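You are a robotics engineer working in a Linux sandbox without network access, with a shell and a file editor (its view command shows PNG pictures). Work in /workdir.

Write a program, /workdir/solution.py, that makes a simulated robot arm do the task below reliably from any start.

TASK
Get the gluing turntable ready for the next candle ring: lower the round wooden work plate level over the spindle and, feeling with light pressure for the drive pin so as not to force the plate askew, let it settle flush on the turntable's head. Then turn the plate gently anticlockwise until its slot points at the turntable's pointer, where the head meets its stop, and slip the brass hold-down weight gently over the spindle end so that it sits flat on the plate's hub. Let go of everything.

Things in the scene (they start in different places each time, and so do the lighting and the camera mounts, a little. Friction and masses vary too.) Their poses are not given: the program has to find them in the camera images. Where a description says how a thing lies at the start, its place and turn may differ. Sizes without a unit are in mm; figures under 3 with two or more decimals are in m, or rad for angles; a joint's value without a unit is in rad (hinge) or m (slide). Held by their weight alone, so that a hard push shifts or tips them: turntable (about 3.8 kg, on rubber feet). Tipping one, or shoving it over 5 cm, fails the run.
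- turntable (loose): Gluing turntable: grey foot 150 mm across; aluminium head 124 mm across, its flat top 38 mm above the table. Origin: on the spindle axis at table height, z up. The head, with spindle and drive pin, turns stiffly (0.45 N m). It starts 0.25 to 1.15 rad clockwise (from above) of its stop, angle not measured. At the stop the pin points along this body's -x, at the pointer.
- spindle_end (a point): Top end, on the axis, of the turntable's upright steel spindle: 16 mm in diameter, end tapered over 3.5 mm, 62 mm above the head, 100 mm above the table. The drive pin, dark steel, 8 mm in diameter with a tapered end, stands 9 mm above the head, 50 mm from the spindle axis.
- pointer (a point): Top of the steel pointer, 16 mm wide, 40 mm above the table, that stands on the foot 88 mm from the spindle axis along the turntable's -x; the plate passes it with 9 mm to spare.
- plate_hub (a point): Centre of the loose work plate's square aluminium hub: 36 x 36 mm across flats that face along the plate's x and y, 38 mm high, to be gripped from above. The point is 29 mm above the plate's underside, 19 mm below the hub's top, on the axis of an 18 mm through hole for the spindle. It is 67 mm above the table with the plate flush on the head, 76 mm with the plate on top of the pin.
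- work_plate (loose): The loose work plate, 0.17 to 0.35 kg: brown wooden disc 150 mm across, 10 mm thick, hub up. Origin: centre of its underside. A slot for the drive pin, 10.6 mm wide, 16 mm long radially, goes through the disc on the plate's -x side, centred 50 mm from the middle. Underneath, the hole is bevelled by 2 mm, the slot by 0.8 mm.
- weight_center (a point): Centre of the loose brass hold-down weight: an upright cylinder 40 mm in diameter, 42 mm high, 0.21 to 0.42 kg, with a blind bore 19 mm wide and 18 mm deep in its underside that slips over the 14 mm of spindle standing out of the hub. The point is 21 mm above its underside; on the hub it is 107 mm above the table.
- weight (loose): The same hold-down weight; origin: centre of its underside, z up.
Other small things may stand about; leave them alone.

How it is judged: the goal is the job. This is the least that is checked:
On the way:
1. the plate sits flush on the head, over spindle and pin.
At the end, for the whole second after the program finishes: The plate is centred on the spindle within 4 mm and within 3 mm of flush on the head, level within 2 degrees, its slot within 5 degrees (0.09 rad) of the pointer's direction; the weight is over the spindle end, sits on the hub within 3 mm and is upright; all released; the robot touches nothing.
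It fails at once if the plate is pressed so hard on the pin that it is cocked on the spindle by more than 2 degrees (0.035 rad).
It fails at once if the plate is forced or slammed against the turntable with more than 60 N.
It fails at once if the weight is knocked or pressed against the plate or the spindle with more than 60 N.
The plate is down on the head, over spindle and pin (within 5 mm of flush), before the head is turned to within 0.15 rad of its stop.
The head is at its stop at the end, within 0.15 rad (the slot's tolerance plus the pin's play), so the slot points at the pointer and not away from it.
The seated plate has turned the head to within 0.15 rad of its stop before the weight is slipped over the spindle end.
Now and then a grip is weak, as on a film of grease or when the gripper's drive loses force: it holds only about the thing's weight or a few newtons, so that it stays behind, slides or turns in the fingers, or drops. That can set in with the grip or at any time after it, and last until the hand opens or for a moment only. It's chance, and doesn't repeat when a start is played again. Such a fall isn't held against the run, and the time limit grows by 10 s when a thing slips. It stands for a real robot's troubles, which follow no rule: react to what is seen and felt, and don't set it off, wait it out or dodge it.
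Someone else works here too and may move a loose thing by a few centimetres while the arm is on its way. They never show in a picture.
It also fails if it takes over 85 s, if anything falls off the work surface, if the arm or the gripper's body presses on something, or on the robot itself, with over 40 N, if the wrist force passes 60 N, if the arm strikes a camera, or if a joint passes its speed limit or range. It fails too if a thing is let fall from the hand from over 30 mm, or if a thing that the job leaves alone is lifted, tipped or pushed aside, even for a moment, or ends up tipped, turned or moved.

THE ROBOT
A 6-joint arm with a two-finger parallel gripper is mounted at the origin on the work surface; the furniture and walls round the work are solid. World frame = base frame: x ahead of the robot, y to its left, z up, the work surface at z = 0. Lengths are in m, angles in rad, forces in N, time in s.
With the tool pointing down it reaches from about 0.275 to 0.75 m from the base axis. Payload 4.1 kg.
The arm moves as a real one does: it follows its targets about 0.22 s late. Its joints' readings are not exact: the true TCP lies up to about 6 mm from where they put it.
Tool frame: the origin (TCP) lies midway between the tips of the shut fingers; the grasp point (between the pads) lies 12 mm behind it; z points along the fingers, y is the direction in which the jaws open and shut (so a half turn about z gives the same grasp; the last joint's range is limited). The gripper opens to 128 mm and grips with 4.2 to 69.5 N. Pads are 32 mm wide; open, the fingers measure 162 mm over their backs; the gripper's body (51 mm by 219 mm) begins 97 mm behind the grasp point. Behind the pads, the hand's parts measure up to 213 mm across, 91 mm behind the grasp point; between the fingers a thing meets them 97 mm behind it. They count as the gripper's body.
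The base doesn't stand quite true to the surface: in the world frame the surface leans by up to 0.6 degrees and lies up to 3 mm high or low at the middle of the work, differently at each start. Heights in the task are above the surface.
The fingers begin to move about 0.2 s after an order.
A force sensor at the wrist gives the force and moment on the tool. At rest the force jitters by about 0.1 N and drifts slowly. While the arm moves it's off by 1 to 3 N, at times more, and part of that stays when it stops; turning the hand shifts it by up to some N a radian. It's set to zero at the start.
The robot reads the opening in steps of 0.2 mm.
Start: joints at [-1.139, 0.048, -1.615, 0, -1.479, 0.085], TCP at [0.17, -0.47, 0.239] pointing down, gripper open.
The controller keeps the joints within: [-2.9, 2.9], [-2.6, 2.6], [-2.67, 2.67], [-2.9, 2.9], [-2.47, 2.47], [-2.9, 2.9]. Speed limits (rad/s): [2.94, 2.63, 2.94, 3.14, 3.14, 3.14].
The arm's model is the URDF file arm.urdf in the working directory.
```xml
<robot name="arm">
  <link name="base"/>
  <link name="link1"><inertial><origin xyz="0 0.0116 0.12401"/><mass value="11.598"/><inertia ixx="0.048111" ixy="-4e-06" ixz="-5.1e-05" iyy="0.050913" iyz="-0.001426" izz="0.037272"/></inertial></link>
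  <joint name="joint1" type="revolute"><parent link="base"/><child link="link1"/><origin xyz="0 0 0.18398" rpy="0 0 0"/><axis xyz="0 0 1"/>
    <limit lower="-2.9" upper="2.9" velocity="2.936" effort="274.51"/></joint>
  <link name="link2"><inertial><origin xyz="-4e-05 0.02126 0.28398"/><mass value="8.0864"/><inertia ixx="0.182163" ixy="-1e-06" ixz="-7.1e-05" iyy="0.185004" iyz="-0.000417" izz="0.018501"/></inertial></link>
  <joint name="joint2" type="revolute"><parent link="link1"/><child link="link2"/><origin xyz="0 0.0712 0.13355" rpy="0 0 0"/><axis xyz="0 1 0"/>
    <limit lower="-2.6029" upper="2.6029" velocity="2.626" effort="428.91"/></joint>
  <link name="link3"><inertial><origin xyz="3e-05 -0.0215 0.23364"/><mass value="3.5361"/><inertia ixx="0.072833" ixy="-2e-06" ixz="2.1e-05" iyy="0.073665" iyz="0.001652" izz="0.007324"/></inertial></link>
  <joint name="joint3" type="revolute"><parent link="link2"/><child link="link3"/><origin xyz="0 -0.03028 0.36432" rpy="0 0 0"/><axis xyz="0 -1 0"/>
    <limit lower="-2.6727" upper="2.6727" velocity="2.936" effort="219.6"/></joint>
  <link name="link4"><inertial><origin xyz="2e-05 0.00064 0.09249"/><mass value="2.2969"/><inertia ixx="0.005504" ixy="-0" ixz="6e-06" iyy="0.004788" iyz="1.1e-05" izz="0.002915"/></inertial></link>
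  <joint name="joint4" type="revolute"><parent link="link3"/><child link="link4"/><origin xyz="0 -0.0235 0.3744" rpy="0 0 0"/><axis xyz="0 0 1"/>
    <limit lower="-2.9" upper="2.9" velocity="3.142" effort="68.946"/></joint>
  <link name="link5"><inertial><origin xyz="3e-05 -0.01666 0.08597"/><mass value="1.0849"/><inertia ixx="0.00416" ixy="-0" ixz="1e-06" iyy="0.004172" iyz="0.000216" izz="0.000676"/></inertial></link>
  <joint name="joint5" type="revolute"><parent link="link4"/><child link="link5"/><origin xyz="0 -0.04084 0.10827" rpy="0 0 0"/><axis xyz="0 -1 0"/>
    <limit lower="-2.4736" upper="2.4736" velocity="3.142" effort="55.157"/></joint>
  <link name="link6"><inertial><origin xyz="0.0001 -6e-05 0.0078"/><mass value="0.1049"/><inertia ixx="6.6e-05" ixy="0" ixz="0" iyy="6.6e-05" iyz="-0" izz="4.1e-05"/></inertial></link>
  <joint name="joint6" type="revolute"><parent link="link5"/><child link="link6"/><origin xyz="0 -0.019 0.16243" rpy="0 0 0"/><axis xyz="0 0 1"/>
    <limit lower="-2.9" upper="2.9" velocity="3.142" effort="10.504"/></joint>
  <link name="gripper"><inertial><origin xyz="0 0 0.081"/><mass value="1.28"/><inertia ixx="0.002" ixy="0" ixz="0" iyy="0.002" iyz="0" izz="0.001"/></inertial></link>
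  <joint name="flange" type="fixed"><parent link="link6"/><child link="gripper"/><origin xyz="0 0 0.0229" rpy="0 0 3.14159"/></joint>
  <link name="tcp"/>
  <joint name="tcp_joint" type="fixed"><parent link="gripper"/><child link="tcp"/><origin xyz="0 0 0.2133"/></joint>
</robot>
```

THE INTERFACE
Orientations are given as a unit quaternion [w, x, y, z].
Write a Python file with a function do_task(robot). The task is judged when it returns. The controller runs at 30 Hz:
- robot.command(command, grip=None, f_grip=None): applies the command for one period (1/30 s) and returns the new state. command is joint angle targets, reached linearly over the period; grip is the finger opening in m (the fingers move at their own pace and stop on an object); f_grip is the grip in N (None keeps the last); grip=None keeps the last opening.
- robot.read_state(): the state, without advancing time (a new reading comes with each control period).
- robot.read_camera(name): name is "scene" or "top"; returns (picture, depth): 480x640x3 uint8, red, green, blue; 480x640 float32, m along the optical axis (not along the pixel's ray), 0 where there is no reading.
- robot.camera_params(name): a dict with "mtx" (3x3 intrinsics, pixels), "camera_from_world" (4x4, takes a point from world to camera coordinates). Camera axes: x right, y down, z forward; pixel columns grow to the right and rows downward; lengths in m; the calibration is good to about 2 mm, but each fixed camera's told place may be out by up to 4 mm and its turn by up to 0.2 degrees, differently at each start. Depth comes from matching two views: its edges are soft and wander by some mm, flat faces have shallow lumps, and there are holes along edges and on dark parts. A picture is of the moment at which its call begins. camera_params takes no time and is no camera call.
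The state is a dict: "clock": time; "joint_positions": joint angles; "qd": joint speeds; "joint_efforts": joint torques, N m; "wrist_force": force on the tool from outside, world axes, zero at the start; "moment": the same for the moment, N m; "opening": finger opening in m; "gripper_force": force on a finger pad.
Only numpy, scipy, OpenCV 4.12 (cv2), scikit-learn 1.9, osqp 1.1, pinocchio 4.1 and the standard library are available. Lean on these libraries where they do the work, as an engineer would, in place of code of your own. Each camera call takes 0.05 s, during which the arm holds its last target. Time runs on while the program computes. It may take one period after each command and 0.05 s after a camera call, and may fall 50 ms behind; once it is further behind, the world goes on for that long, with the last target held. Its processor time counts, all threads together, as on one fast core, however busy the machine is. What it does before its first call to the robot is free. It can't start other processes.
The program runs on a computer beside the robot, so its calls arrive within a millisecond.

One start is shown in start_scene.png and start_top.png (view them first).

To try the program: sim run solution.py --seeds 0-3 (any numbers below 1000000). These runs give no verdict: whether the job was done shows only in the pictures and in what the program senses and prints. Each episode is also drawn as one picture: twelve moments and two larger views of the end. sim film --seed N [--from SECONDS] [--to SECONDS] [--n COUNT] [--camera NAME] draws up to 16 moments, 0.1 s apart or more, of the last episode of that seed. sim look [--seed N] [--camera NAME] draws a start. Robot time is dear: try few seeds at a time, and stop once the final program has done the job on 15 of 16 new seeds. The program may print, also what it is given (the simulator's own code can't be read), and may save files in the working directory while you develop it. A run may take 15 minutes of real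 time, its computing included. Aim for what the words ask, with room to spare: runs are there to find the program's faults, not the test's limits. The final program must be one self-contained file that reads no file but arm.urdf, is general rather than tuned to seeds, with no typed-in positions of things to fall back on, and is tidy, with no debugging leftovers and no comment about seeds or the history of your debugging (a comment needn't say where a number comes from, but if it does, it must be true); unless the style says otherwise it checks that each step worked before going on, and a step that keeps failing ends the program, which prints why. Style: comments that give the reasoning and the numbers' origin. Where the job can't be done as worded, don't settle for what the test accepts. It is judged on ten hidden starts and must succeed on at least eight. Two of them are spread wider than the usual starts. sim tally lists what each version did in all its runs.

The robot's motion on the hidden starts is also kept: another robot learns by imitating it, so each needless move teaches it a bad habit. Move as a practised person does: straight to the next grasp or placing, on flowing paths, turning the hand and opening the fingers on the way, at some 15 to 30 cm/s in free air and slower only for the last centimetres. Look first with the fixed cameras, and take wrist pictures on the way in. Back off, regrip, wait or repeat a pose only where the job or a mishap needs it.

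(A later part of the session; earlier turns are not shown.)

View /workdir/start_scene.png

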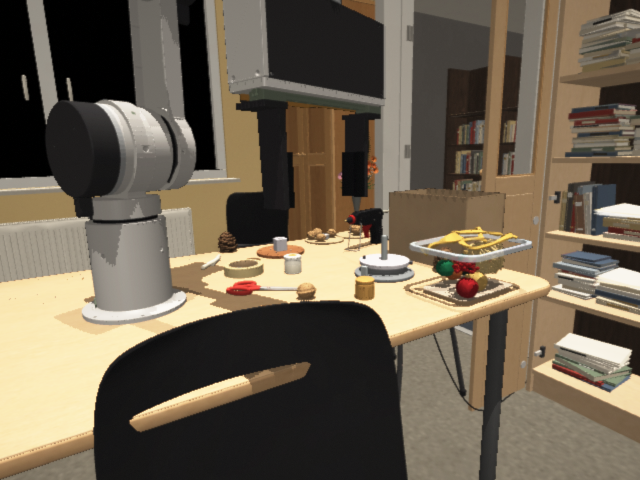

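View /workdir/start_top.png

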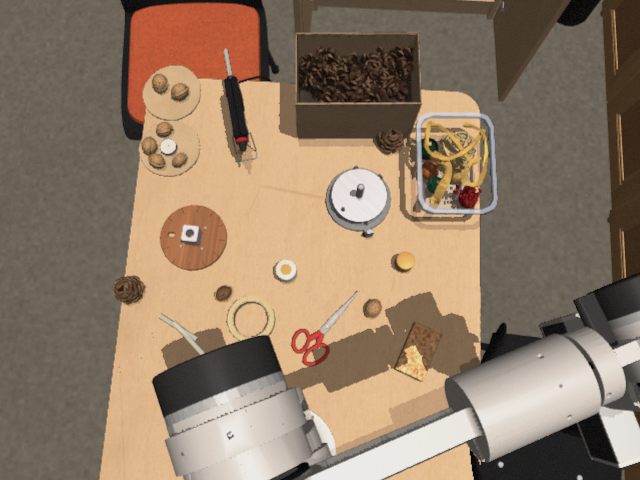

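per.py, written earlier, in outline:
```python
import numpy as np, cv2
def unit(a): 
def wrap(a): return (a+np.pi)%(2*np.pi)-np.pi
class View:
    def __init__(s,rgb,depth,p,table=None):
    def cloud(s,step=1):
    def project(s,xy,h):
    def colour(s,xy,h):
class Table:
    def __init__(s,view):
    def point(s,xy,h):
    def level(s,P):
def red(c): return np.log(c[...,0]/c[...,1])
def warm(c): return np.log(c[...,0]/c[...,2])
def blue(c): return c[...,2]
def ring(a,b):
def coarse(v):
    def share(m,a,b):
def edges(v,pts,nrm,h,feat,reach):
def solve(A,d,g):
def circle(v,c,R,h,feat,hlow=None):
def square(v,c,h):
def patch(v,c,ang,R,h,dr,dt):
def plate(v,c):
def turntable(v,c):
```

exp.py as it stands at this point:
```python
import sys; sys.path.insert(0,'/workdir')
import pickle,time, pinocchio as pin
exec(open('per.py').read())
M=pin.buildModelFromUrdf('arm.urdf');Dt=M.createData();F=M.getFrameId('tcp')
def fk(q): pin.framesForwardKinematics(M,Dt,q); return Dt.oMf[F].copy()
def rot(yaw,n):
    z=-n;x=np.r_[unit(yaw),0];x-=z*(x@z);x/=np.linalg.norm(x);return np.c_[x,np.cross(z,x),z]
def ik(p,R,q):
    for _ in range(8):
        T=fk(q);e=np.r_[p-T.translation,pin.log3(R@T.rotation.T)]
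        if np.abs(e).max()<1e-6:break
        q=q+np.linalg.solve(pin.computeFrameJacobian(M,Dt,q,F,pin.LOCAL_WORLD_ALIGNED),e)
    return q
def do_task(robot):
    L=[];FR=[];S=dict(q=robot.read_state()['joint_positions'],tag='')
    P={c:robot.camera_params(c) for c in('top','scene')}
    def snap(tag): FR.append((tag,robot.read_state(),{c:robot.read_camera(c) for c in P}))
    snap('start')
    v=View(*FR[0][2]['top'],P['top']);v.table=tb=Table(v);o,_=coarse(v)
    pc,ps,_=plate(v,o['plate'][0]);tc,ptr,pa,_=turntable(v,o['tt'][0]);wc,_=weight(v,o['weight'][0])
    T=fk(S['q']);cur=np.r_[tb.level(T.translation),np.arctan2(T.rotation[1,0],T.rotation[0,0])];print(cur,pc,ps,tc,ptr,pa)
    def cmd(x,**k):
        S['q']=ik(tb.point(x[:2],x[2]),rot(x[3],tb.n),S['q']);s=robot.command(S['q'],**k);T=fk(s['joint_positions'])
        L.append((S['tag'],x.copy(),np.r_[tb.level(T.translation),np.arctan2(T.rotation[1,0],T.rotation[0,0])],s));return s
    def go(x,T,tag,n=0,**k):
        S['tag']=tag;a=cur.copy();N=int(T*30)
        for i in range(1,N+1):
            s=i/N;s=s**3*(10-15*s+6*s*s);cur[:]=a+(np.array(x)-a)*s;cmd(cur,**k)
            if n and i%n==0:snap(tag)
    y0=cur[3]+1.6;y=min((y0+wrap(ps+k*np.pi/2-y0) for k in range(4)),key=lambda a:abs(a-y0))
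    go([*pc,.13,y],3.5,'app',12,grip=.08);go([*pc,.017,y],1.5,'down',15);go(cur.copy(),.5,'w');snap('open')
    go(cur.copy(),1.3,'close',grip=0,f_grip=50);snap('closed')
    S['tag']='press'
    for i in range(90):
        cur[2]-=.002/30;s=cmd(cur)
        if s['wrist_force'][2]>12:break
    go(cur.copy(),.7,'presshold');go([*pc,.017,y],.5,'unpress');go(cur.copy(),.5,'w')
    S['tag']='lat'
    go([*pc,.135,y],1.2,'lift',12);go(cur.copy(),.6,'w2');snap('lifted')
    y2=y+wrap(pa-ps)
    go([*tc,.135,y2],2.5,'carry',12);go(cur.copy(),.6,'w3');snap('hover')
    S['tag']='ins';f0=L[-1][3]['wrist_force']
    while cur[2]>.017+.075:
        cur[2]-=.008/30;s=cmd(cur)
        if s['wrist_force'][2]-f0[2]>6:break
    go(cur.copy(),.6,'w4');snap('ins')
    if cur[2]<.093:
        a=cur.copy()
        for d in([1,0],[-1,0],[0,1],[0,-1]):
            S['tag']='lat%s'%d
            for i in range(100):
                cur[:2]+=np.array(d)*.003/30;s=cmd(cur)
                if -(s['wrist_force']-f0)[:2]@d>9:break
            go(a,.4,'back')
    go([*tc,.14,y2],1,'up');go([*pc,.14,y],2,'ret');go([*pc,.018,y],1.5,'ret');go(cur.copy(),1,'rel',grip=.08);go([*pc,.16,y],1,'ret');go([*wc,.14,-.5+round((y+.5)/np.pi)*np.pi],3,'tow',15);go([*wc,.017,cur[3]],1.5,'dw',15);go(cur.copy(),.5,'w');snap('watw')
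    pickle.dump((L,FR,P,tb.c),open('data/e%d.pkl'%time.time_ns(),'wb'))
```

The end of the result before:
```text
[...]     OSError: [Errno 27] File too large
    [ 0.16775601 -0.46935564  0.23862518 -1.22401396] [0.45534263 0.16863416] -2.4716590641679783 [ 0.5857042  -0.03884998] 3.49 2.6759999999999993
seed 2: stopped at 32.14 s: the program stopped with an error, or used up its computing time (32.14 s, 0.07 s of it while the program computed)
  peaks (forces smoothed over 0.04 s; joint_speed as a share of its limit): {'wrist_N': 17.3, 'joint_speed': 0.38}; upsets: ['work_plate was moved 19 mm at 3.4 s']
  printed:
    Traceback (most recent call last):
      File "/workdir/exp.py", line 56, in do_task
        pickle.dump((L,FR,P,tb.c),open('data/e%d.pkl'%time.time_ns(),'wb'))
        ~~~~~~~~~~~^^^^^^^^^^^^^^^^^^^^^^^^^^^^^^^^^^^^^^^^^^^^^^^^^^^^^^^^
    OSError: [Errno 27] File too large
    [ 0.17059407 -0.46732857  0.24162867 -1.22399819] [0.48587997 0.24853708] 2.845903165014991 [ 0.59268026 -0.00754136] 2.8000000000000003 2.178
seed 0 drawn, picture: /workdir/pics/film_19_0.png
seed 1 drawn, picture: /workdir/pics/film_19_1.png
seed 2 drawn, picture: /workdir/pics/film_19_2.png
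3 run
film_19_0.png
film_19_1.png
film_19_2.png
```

```bash
cd /workdir; ls -la data/e*; rm data/e*; python - <<'E'
s=open('exp.py').read()
s=s.replace("    pickle.dump((L,FR,P,tb.c),open('data/e%d.pkl'%time.time_ns(),'wb'))","""    nm='data/e%d'%(tc[0]*1e4);print(nm)
    pickle.dump((L,P,tb.c,(pc,ps,tc,ptr,pa,wc)),open(nm+'.pkl','wb'))
    for i,f in enumerate(FR): pickle.dump(f,open(nm+'_%02d.fr'%i,'wb'))""")
open('exp.py','w').write(s)
E
sim run exp.py --seeds 0-1; df -h . | tail -1
```

View /workdir/pics/film_19_0.png

```text
-rw-r--r-- 1 agent agent 67108864 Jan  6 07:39 data/e1799221142375450357.pkl
-rw-r--r-- 1 agent agent 67108864 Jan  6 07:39 data/e1799221147933423279.pkl
-rw-r--r-- 1 agent agent 67108864 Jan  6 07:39 data/e1799221187250311076.pkl
seed 0: ran (37.13 s)
  peaks (forces smoothed over 0.04 s; joint_speed as a share of its limit): {'wrist_N': 14.14, 'joint_speed': 0.69}
  printed:
    [ 0.16996619 -0.46841466  0.23851408 -1.2239791 ] [0.52612072 0.13851594] -1.1817379826990813 [ 0.57743814 -0.08624834] 2.71 2.296
    data/e5774
seed 1: ran (33.47 s, 0.1 s of it while the program computed)
  peaks (forces smoothed over 0.04 s; joint_speed as a share of its limit): {'wrist_N': 18.08, 'joint_speed': 0.34}
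  printed:
    [ 0.16775601 -0.46935564  0.23862518 -1.22401396] [0.45534263 0.16863416] -2.4716590641679783 [ 0.5857042  -0.03884998] 3.49 2.6759999999999993
    data/e5857
seed 0 drawn, picture: /workdir/pics/film_21_0.png
seed 1 drawn, picture: /workdir/pics/film_21_1.png
2 run
/dev/vda        252G  3.1G   79G   4% /
```

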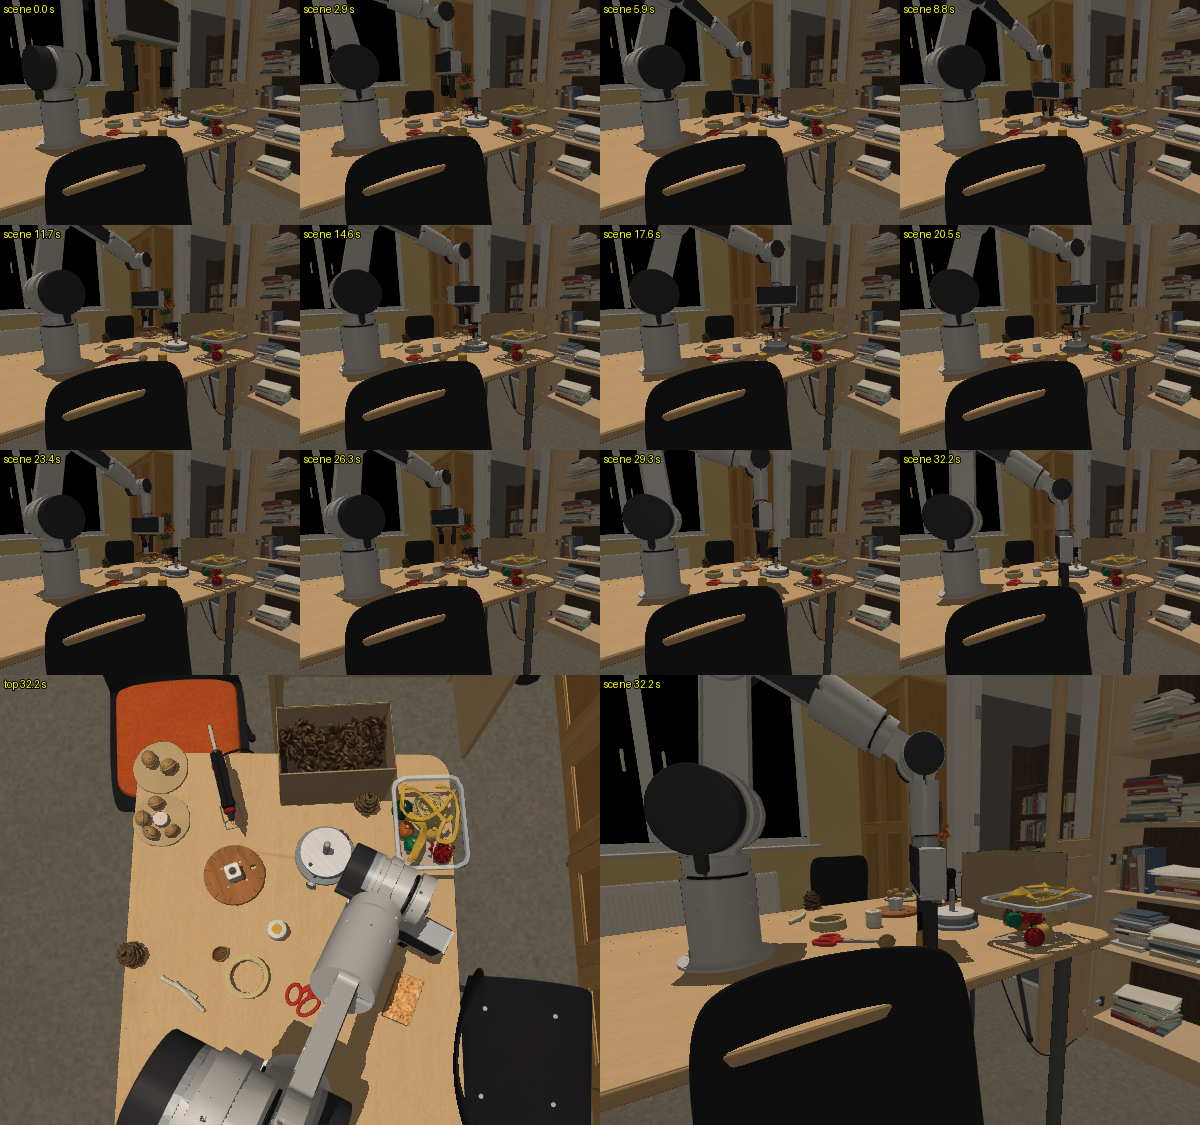

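```bash
cd /workdir; cat > t2.py <<'E'
import pickle,glob,sys
from per import *
np.set_printoptions(suppress=True,linewidth=200,precision=2)
def plot(t,series,W=1800,H=170):
    out=[]
    for name,Y in series:
        Y=np.asarray(Y,float).reshape(len(t),-1);im=np.full((H,W,3),255,np.uint8);lo,hi=Y.min(),Y.max()+1e-9
        fx=lambda x:(x-t[0])/(t[-1]-t[0])*(W-1);fy=lambda y:(hi-y)/(hi-lo)*(H-11)+5
        for s in range(int(t[0])+1,int(t[-1])+1): cv2.line(im,(int(fx(s)),0),(int(fx(s)),H),(225,225,225));cv2.putText(im,str(s),(int(fx(s)),H-3),0,.35,(90,90,90))
        cv2.line(im,(0,int(fy(0))),(W,int(fy(0))),(180,180,180));cv2.line(im,(0,0),(W,0),(0,0,0))
        for k in range(Y.shape[1]): cv2.polylines(im,[np.c_[fx(t),fy(Y[:,k])].astype(np.int32)],False,[(0,0,255),(0,160,0),(255,0,0),(0,0,0)][k],1,cv2.LINE_AA)
        cv2.putText(im,'%s [%.3g, %.3g]'%(name,lo,hi),(5,15),0,.5,(0,0,0));out.append(im)
    return np.vstack(out)
if __name__=='__main__':
  ims=[]
  for nm in ('data/e5774','data/e5857'):
    L,P,c,o=pickle.load(open(nm+'.pkl','rb'));t=np.array([l[3]['clock'] for l in L]);g=lambda k:np.array([l[3][k] for l in L])
    X=np.array([l[1] for l in L]);Y=np.array([l[2] for l in L])
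    ims.append(plot(t,[('z',np.c_[X[:,2],Y[:,2]]),('err mm',np.clip((Y-X)[:,:3]*1e3,-3,3)),('F',g('wrist_force')),('M',g('moment')),('grip',np.c_[g('opening')*1e3,g('gripper_force')])]))
    for i,l in enumerate(L):
        if (l[0] in('close',) and i%3==0) or (l[0] in('press','presshold') and i%2==0) or (l[0].startswith('lat') and i%5==0): print(l[0],round(t[i],2),(X[i,:3]*1e3),(Y[i,:3]-X[i,:3])*1e3,l[3]['wrist_force'],l[3]['moment'],l[3]['opening'],round(l[3]['gripper_force'],1))
    v=np.gradient(Y[:,1],t); print('lag',[(round(d,2),round(np.std(np.interp(t-d,t,X[:,1])-Y[:,1])*1e3,2)) for d in np.arange(.16,.3,.02)])
  cv2.imwrite('a.png',np.vstack(ims))
  fr=[pickle.load(open(f,'rb')) for f in sorted(glob.glob('data/e5857_*.fr'))]
  T=[]
  for tag,s,c in fr[4:28]:
    im=np.vstack([c['top'][0][100:330,130:440],c['scene'][0][170:320,200:510]])[...,::-1].copy();cv2.putText(im,'%s %.1f'%(tag,s['clock']),(5,15),0,.5,(255,255,255));T.append(im)
  cv2.imwrite('b.png',np.vstack([np.hstack(T[i:i+6]) for i in range(0,24,6)]))
E
python t2.py
```

View /workdir/a.png

View /workdir/b.png

```text
close 6.83 [526.12 138.52  17.  ] [0.11 0.03 0.18] [-10.82  -7.45   0.07] [-0.28  0.37  0.11] 0.079947 0.0
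close 6.93 [526.12 138.52  17.  ] [0.03 0.   0.05] [-10.74  -7.39   0.05] [-0.28  0.36  0.11] 0.079947 0.0
close 7.03 [526.12 138.52  17.  ] [0.01 0.   0.01] [-10.71  -7.59  -0.08] [-0.26  0.38  0.11] 0.07749 0.0
close 7.13 [526.12 138.52  17.  ] [0.02 0.02 0.04] [-10.86  -7.45  -0.14] [-0.27  0.39  0.12] 0.060480000000000006 0.0
close 7.23 [526.12 138.52  17.  ] [ 0.01 -0.01  0.01] [-10.75  -7.42  -0.07] [-0.27  0.37  0.12] 0.03969 0.0
close 7.33 [526.12 138.52  17.  ] [-0.01  0.05  0.01] [-10.87  -7.22   0.13] [-0.22  0.41  0.12] 0.035910000000000004 50.0
close 7.43 [526.12 138.52  17.  ] [-0.    0.05  0.  ] [-10.78  -7.32   0.18] [-0.22  0.4   0.1 ] 0.035910000000000004 50.0
close 7.53 [526.12 138.52  17.  ] [0.02 0.06 0.02] [-10.77  -7.36   0.05] [-0.23  0.4   0.12] 0.035910000000000004 48.3
close 7.63 [526.12 138.52  17.  ] [-0.01  0.06  0.  ] [-10.74  -7.42   0.16] [-0.23  0.38  0.11] 0.035910000000000004 48.3
close 7.73 [526.12 138.52  17.  ] [0.01 0.05 0.01] [-10.71  -7.32   0.17] [-0.23  0.39  0.11] 0.035910000000000004 48.3
close 7.83 [526.12 138.52  17.  ] [-0.02  0.06 -0.01] [-10.82  -7.37   0.17] [-0.23  0.38  0.11] 0.035910000000000004 48.3
close 7.93 [526.12 138.52  17.  ] [0.01 0.06 0.01] [-10.65  -7.33   0.03] [-0.22  0.39  0.1 ] 0.035910000000000004 48.3
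close 8.03 [526.12 138.52  17.  ] [0.03 0.08 0.02] [-10.83  -7.45   0.06] [-0.24  0.38  0.13] 0.035910000000000004 48.3
press 8.23 [526.12 138.52  16.93] [0.   0.05 0.08] [-10.66  -7.33   0.14] [-0.23  0.38  0.12] 0.035910000000000004 48.3
press 8.3 [526.12 138.52  16.8 ] [0.03 0.07 0.21] [-10.63  -7.34  -0.01] [-0.24  0.38  0.12] 0.035910000000000004 48.3
press 8.37 [526.12 138.52  16.67] [0.01 0.08 0.35] [-11.04  -7.41   1.35] [-0.23  0.45  0.12] 0.035910000000000004 48.3
press 8.43 [526.12 138.52  16.53] [0.01 0.06 0.47] [-11.58  -7.4    3.82] [-0.22  0.55  0.08] 0.035910000000000004 48.3
press 8.5 [526.12 138.52  16.4 ] [0.02 0.07 0.58] [-11.72  -7.25   4.06] [-0.2   0.62  0.08] 0.035910000000000004 48.3
press 8.57 [526.12 138.52  16.27] [0.04 0.07 0.62] [-11.78  -7.23   3.98] [-0.21  0.64  0.08] 0.035910000000000004 48.3
press 8.63 [526.12 138.52  16.13] [0.16 0.11 0.66] [-11.65  -7.12   3.86] [-0.11  0.59  0.08] 0.035910000000000004 48.3
press 8.7 [526.12 138.52  16.  ] [0.19 0.15 0.6 ] [-11.48  -6.56   4.2 ] [-0.01  0.56  0.09] 0.035910000000000004 48.3
press 8.77 [526.12 138.52  15.87] [0.23 0.14 0.55] [-11.03  -6.32   4.07] [0.02 0.5  0.07] 0.035910000000000004 48.3
press 8.83 [526.12 138.52  15.73] [0.22 0.13 0.52] [-11.13  -6.21   4.09] [0.03 0.47 0.09] 0.035910000000000004 48.3
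press 8.9 [526.12 138.52  15.6 ] [0.21 0.14 0.52] [-11.03  -6.23   4.1 ] [0.04 0.44 0.1 ] 0.035910000000000004 48.3
press 8.97 [526.12 138.52  15.47] [0.19 0.13 0.5 ] [-11.04  -6.39   4.36] [0.05 0.41 0.08] 0.035910000000000004 48.3
press 9.03 [526.12 138.52  15.33] [0.16 0.09 0.49] [-10.85  -6.41   4.49] [0.04 0.39 0.09] 0.035910000000000004 48.3
press 9.1 [526.12 138.52  15.2 ] [0.13 0.1  0.49] [-10.97  -6.33   4.19] [0.02 0.39 0.08] 0.035910000000000004 48.3
press 9.17 [526.12 138.52  15.07] [0.09 0.09 0.48] [-10.79  -6.46   4.21] [0.01 0.37 0.08] 0.035910000000000004 48.3
press 9.23 [526.12 138.52  14.93] [0.06 0.06 0.46] [-10.9   -6.49   4.19] [-0.02  0.39  0.08] 0.035910000000000004 48.3
press 9.3 [526.12 138.52  14.8 ] [0.03 0.06 0.44] [-10.84  -6.66   4.26] [-0.02  0.39  0.09] 0.035910000000000004 48.3
press 9.37 [526.12 138.52  14.67] [-0.01  0.05  0.42] [-10.71  -6.63   4.24] [-0.04  0.4   0.08] 0.035910000000000004 48.3
press 9.43 [526.12 138.52  14.53] [-0.03  0.05  0.41] [-10.83  -6.64   4.4 ] [-0.04  0.42  0.09] 0.035910000000000004 48.3
press 9.5 [526.12 138.52  14.4 ] [-0.03  0.03  0.42] [-11.06  -6.68   4.2 ] [-0.05  0.41  0.07] 0.035910000000000004 48.3
press 9.57 [526.12 138.52  14.27] [-0.06  0.02  0.41] [-10.89  -6.74   4.33] [-0.04  0.44  0.09] 0.035910000000000004 48.3
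press 9.63 [526.12 138.52  14.13] [-0.06  0.04  0.4 ] [-10.86  -6.71   4.28] [-0.05  0.43  0.09] 0.035910000000000004 48.3
press 9.7 [526.12 138.52  14.  ] [-0.06  0.02  0.4 ] [-11.1   -6.74   4.3 ] [-0.02  0.45  0.07] 0.035910000000000004 48.3
press 9.77 [526.12 138.52  13.87] [-0.07  0.01  0.4 ] [-11.29  -6.62   4.34] [-0.02  0.46  0.09] 0.035910000000000004 48.3
press 9.83 [526.12 138.52  13.73] [-0.08  0.01  0.39] [-11.22  -6.67   4.4 ] [-0.01  0.48  0.08] 0.035910000000000004 48.3
press 9.9 [526.12 138.52  13.6 ] [-0.06  0.05  0.4 ] [-11.39  -6.46   4.25] [-0.    0.48  0.09] 0.035910000000000004 48.3
press 9.97 [526.12 138.52  13.47] [-0.07  0.02  0.4 ] [-11.57  -6.55   4.17] [0.02 0.49 0.08] 0.035910000000000004 48.3
press 10.03 [526.12 138.52  13.33] [-0.06  0.03  0.39] [-11.3   -6.28   4.19] [0.03 0.5  0.08] 0.035910000000000004 48.3
press 10.1 [526.12 138.52  13.2 ] [-0.06  0.02  0.4 ] [-11.27  -6.62   4.43] [0.   0.49 0.09] 0.035910000000000004 48.3
press 10.17 [526.12 138.52  13.07] [-0.01  0.03  0.42] [-11.47  -6.29   4.43] [0.03 0.48 0.1 ] 0.035910000000000004 48.3
press 10.23 [526.12 138.52  12.93] [-0.04  0.04  0.4 ] [-11.5   -6.29   4.43] [0.05 0.5  0.09] 0.035910000000000004 48.3
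press 10.3 [526.12 138.52  12.8 ] [0.   0.04 0.44] [-11.25  -6.65   4.51] [0.01 0.49 0.09] 0.035910000000000004 48.3
press 10.37 [526.12 138.52  12.67] [-0.01  0.03  0.43] [-11.35  -6.62   4.37] [0.03 0.51 0.1 ] 0.035910000000000004 48.3
press 10.43 [526.12 138.52  12.53] [-0.03  0.04  0.41] [-11.2   -6.42   4.39] [0.06 0.5  0.08] 0.035910000000000004 48.3
press 10.5 [526.12 138.52  12.4 ] [0.01 0.02 0.42] [-11.23  -6.26   4.56] [0.06 0.51 0.1 ] 0.035910000000000004 48.3
press 10.57 [526.12 138.52  12.27] [0.01 0.04 0.43] [-11.3   -6.57   4.38] [0.02 0.49 0.09] 0.035910000000000004 48.3
press 10.63 [526.12 138.52  12.13] [-0.02  0.03  0.41] [-11.12  -6.54   4.5 ] [0.04 0.49 0.09] 0.035910000000000004 48.3
press 10.7 [526.12 138.52  12.  ] [-0.    0.04  0.42] [-11.02  -6.34   4.51] [0.05 0.5  0.09] 0.035910000000000004 48.3
press 10.77 [526.12 138.52  11.87] [-0.    0.03  0.41] [-11.42  -6.23   4.6 ] [0.08 0.49 0.1 ] 0.035910000000000004 48.3
press 10.83 [526.12 138.52  11.73] [0.   0.04 0.42] [-11.29  -6.51   4.43] [0.03 0.47 0.09] 0.035910000000000004 48.3
press 10.9 [526.12 138.52  11.6 ] [-0.02  0.03  0.41] [-11.1   -6.33   4.53] [0.04 0.48 0.09] 0.035910000000000004 48.3
press 10.97 [526.12 138.52  11.47] [-0.    0.04  0.43] [-11.24  -6.17   4.42] [0.06 0.48 0.1 ] 0.035910000000000004 48.3
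press 11.03 [526.12 138.52  11.33] [-0.    0.04  0.43] [-11.23  -6.32   4.47] [0.06 0.49 0.09] 0.035910000000000004 48.3
press 11.1 [526.12 138.52  11.2 ] [-0.02  0.02  0.42] [-11.18  -6.61   4.31] [0.02 0.49 0.11] 0.035910000000000004 48.3
press 11.17 [526.12 138.52  11.07] [-0.02  0.03  0.41] [-11.52  -6.26   4.29] [0.04 0.48 0.1 ] 0.035910000000000004 48.3
presshold 11.23 [526.12 138.52  11.  ] [-0.02  0.04  0.36] [-11.31  -6.07   4.28] [0.05 0.49 0.09] 0.035910000000000004 48.3
presshold 11.3 [526.12 138.52  11.  ] [-0.01  0.04  0.23] [-11.13  -7.16   4.34] [-0.11  0.42  0.09] 0.035910000000000004 48.3
presshold 11.37 [526.12 138.52  11.  ] [-0.02  0.04  0.11] [-11.11  -7.24   4.24] [-0.16  0.39  0.11] 0.035910000000000004 48.3
presshold 11.43 [526.12 138.52  11.  ] [-0.02  0.02  0.05] [-10.94  -7.07   4.17] [-0.15  0.4   0.1 ] 0.035910000000000004 48.3
presshold 11.5 [526.12 138.52  11.  ] [-0.02  0.04  0.02] [-11.07  -7.1    4.15] [-0.14  0.41  0.09] 0.035910000000000004 48.3
presshold 11.57 [526.12 138.52  11.  ] [-0.01  0.03  0.03] [-11.05  -7.12   4.39] [-0.15  0.43  0.09] 0.035910000000000004 48.3
presshold 11.63 [526.12 138.52  11.  ] [-0.02  0.03  0.02] [-11.19  -7.23   4.56] [-0.15  0.44  0.08] 0.035910000000000004 48.3
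presshold 11.7 [526.12 138.52  11.  ] [-0.    0.02  0.02] [-11.13  -7.2    4.29] [-0.15  0.43  0.1 ] 0.035910000000000004 48.3
presshold 11.77 [526.12 138.52  11.  ] [-0.03  0.03  0.02] [-11.11  -7.22   4.36] [-0.15  0.43  0.09] 0.035910000000000004 48.3
presshold 11.83 [526.12 138.52  11.  ] [-0.01  0.05  0.03] [-11.13  -7.16   4.36] [-0.15  0.43  0.1 ] 0.035910000000000004 48.3
presshold 11.9 [526.12 138.52  11.  ] [-0.01  0.03  0.02] [-11.05  -7.19   4.33] [-0.15  0.42  0.08] 0.035910000000000004 48.3
lag [(np.float64(0.16), np.float64(4.32)), (np.float64(0.18), np.float64(2.93)), (np.float64(0.2), np.float64(1.81)), (np.float64(0.22), np.float64(1.45)), (np.float64(0.24), np.float64(2.38)), (np.float64(0.26), np.float64(3.69)), (np.float64(0.28), np.float64(5.08))]
close 6.88 [455.34 168.63  17.  ] [0.08 0.07 0.15] [-0.17 10.26 -0.05] [0.05 0.   0.15] 0.079947 0.0
close 6.98 [455.34 168.63  17.  ] [0.03 0.03 0.05] [-0.19 10.13 -0.09] [ 0.03 -0.    0.16] 0.079947 0.0
close 7.08 [455.34 168.63  17.  ] [0.02 0.02 0.03] [-0.13 10.13  0.27] [0.05 0.01 0.15] 0.07749 0.0
close 7.18 [455.34 168.63  17.  ] [0.02 0.04 0.03] [-0.21 10.05  0.01] [ 0.04 -0.02  0.17] 0.060480000000000006 0.0
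close 7.28 [455.34 168.63  17.  ] [0.06 0.05 0.02] [0.64 9.66 0.22] [ 0.   -0.08  0.16] 0.03969 0.0
close 7.38 [455.34 168.63  17.  ] [0.04 0.06 0.01] [-0.29 10.03  0.7 ] [-0.02 -0.01  0.17] 0.035910000000000004 50.0
close 7.48 [455.34 168.63  17.  ] [0.04 0.08 0.02] [-0.3  10.02  0.72] [-0.04 -0.    0.15] 0.035910000000000004 50.0
close 7.58 [455.34 168.63  17.  ] [0.06 0.08 0.03] [-0.32  9.88  0.74] [-0.03 -0.    0.16] 0.035910000000000004 50.0
close 7.68 [455.34 168.63  17.  ] [0.04 0.07 0.01] [-0.27  9.89  0.79] [-0.05 -0.02  0.16] 0.035910000000000004 50.0
close 7.78 [455.34 168.63  17.  ] [0.05 0.07 0.02] [-0.32  9.88  0.64] [-0.04 -0.    0.15] 0.035910000000000004 50.0
close 7.88 [455.34 168.63  17.  ] [0.04 0.08 0.01] [-0.31  9.93  0.76] [-0.03 -0.    0.16] 0.035910000000000004 50.0
close 7.98 [455.34 168.63  17.  ] [0.04 0.1  0.02] [-0.3   9.89  0.71] [-0.05 -0.02  0.15] 0.035910000000000004 50.0
close 8.08 [455.34 168.63  17.  ] [0.05 0.1  0.02] [-0.23  9.9   0.78] [-0.03 -0.01  0.16] 0.035910000000000004 50.0
press 8.28 [455.34 168.63  16.93] [0.06 0.07 0.08] [-0.29 10.01  0.69] [-0.04 -0.01  0.14] 0.035910000000000004 50.0
press 8.35 [455.34 168.63  16.8 ] [0.03 0.06 0.21] [-0.28  9.94  0.8 ] [-0.02  0.01  0.16] 0.035910000000000004 50.0
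press 8.42 [455.34 168.63  16.67] [0.06 0.06 0.35] [-0.84  9.91  3.55] [-0.02  0.13  0.16] 0.035910000000000004 50.0
press 8.48 [455.34 168.63  16.53] [0.04 0.08 0.48] [-1.3   9.91  5.54] [-0.04  0.22  0.17] 0.035910000000000004 50.0
press 8.55 [455.34 168.63  16.4 ] [0.04 0.07 0.6 ] [-1.74  9.97  7.75] [-0.04  0.32  0.16] 0.035910000000000004 50.0
press 8.62 [455.34 168.63  16.27] [0.05 0.08 0.73] [-2.36  9.87 10.18] [-0.04  0.43  0.15] 0.035910000000000004 50.0
press 8.68 [455.34 168.63  16.13] [0.05 0.05 0.87] [-2.83  9.88 12.38] [-0.05  0.56  0.15] 0.035910000000000004 50.0
presshold 8.75 [455.34 168.63  16.13] [0.05 0.08 0.86] [-3.25  9.8  14.76] [-0.04  0.66  0.16] 0.035910000000000004 50.0
presshold 8.82 [455.34 168.63  16.13] [0.06 0.08 0.86] [-3.77  9.7  16.55] [-0.04  0.75  0.15] 0.035910000000000004 50.0
presshold 8.88 [455.34 168.63  16.13] [0.04 0.08 0.85] [-3.86  9.8  17.07] [-0.04  0.77  0.16] 0.035910000000000004 50.0
presshold 8.95 [455.34 168.63  16.13] [0.06 0.08 0.86] [-3.85  9.81 17.33] [-0.04  0.78  0.15] 0.035910000000000004 50.0
presshold 9.02 [455.34 168.63  16.13] [0.04 0.09 0.86] [-3.92  9.81 17.57] [-0.05  0.81  0.15] 0.035910000000000004 50.0
presshold 9.08 [455.34 168.63  16.13] [0.05 0.08 0.86] [-4.    9.81 17.68] [-0.04  0.8   0.16] 0.035910000000000004 50.0
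presshold 9.15 [455.34 168.63  16.13] [0.07 0.07 0.86] [-3.87  9.85 17.76] [-0.05  0.82  0.16] 0.035910000000000004 50.0
presshold 9.22 [455.34 168.63  16.13] [0.04 0.08 0.86] [-3.94  9.81 17.81] [-0.05  0.82  0.15] 0.035910000000000004 50.0
presshold 9.28 [455.34 168.63  16.13] [0.05 0.07 0.87] [-3.93  9.89 17.77] [-0.05  0.81  0.15] 0.035910000000000004 50.0
presshold 9.35 [455.34 168.63  16.13] [0.05 0.08 0.85] [-3.99  9.73 17.8 ] [-0.07  0.82  0.16] 0.035910000000000004 50.0
lag [(np.float64(0.16), np.float64(4.84)), (np.float64(0.18), np.float64(3.32)), (np.float64(0.2), np.float64(2.1)), (np.float64(0.22), np.float64(1.65)), (np.float64(0.24), np.float64(2.59)), (np.float64(0.26), np.float64(3.99)), (np.float64(0.28), np.float64(5.5))]
```

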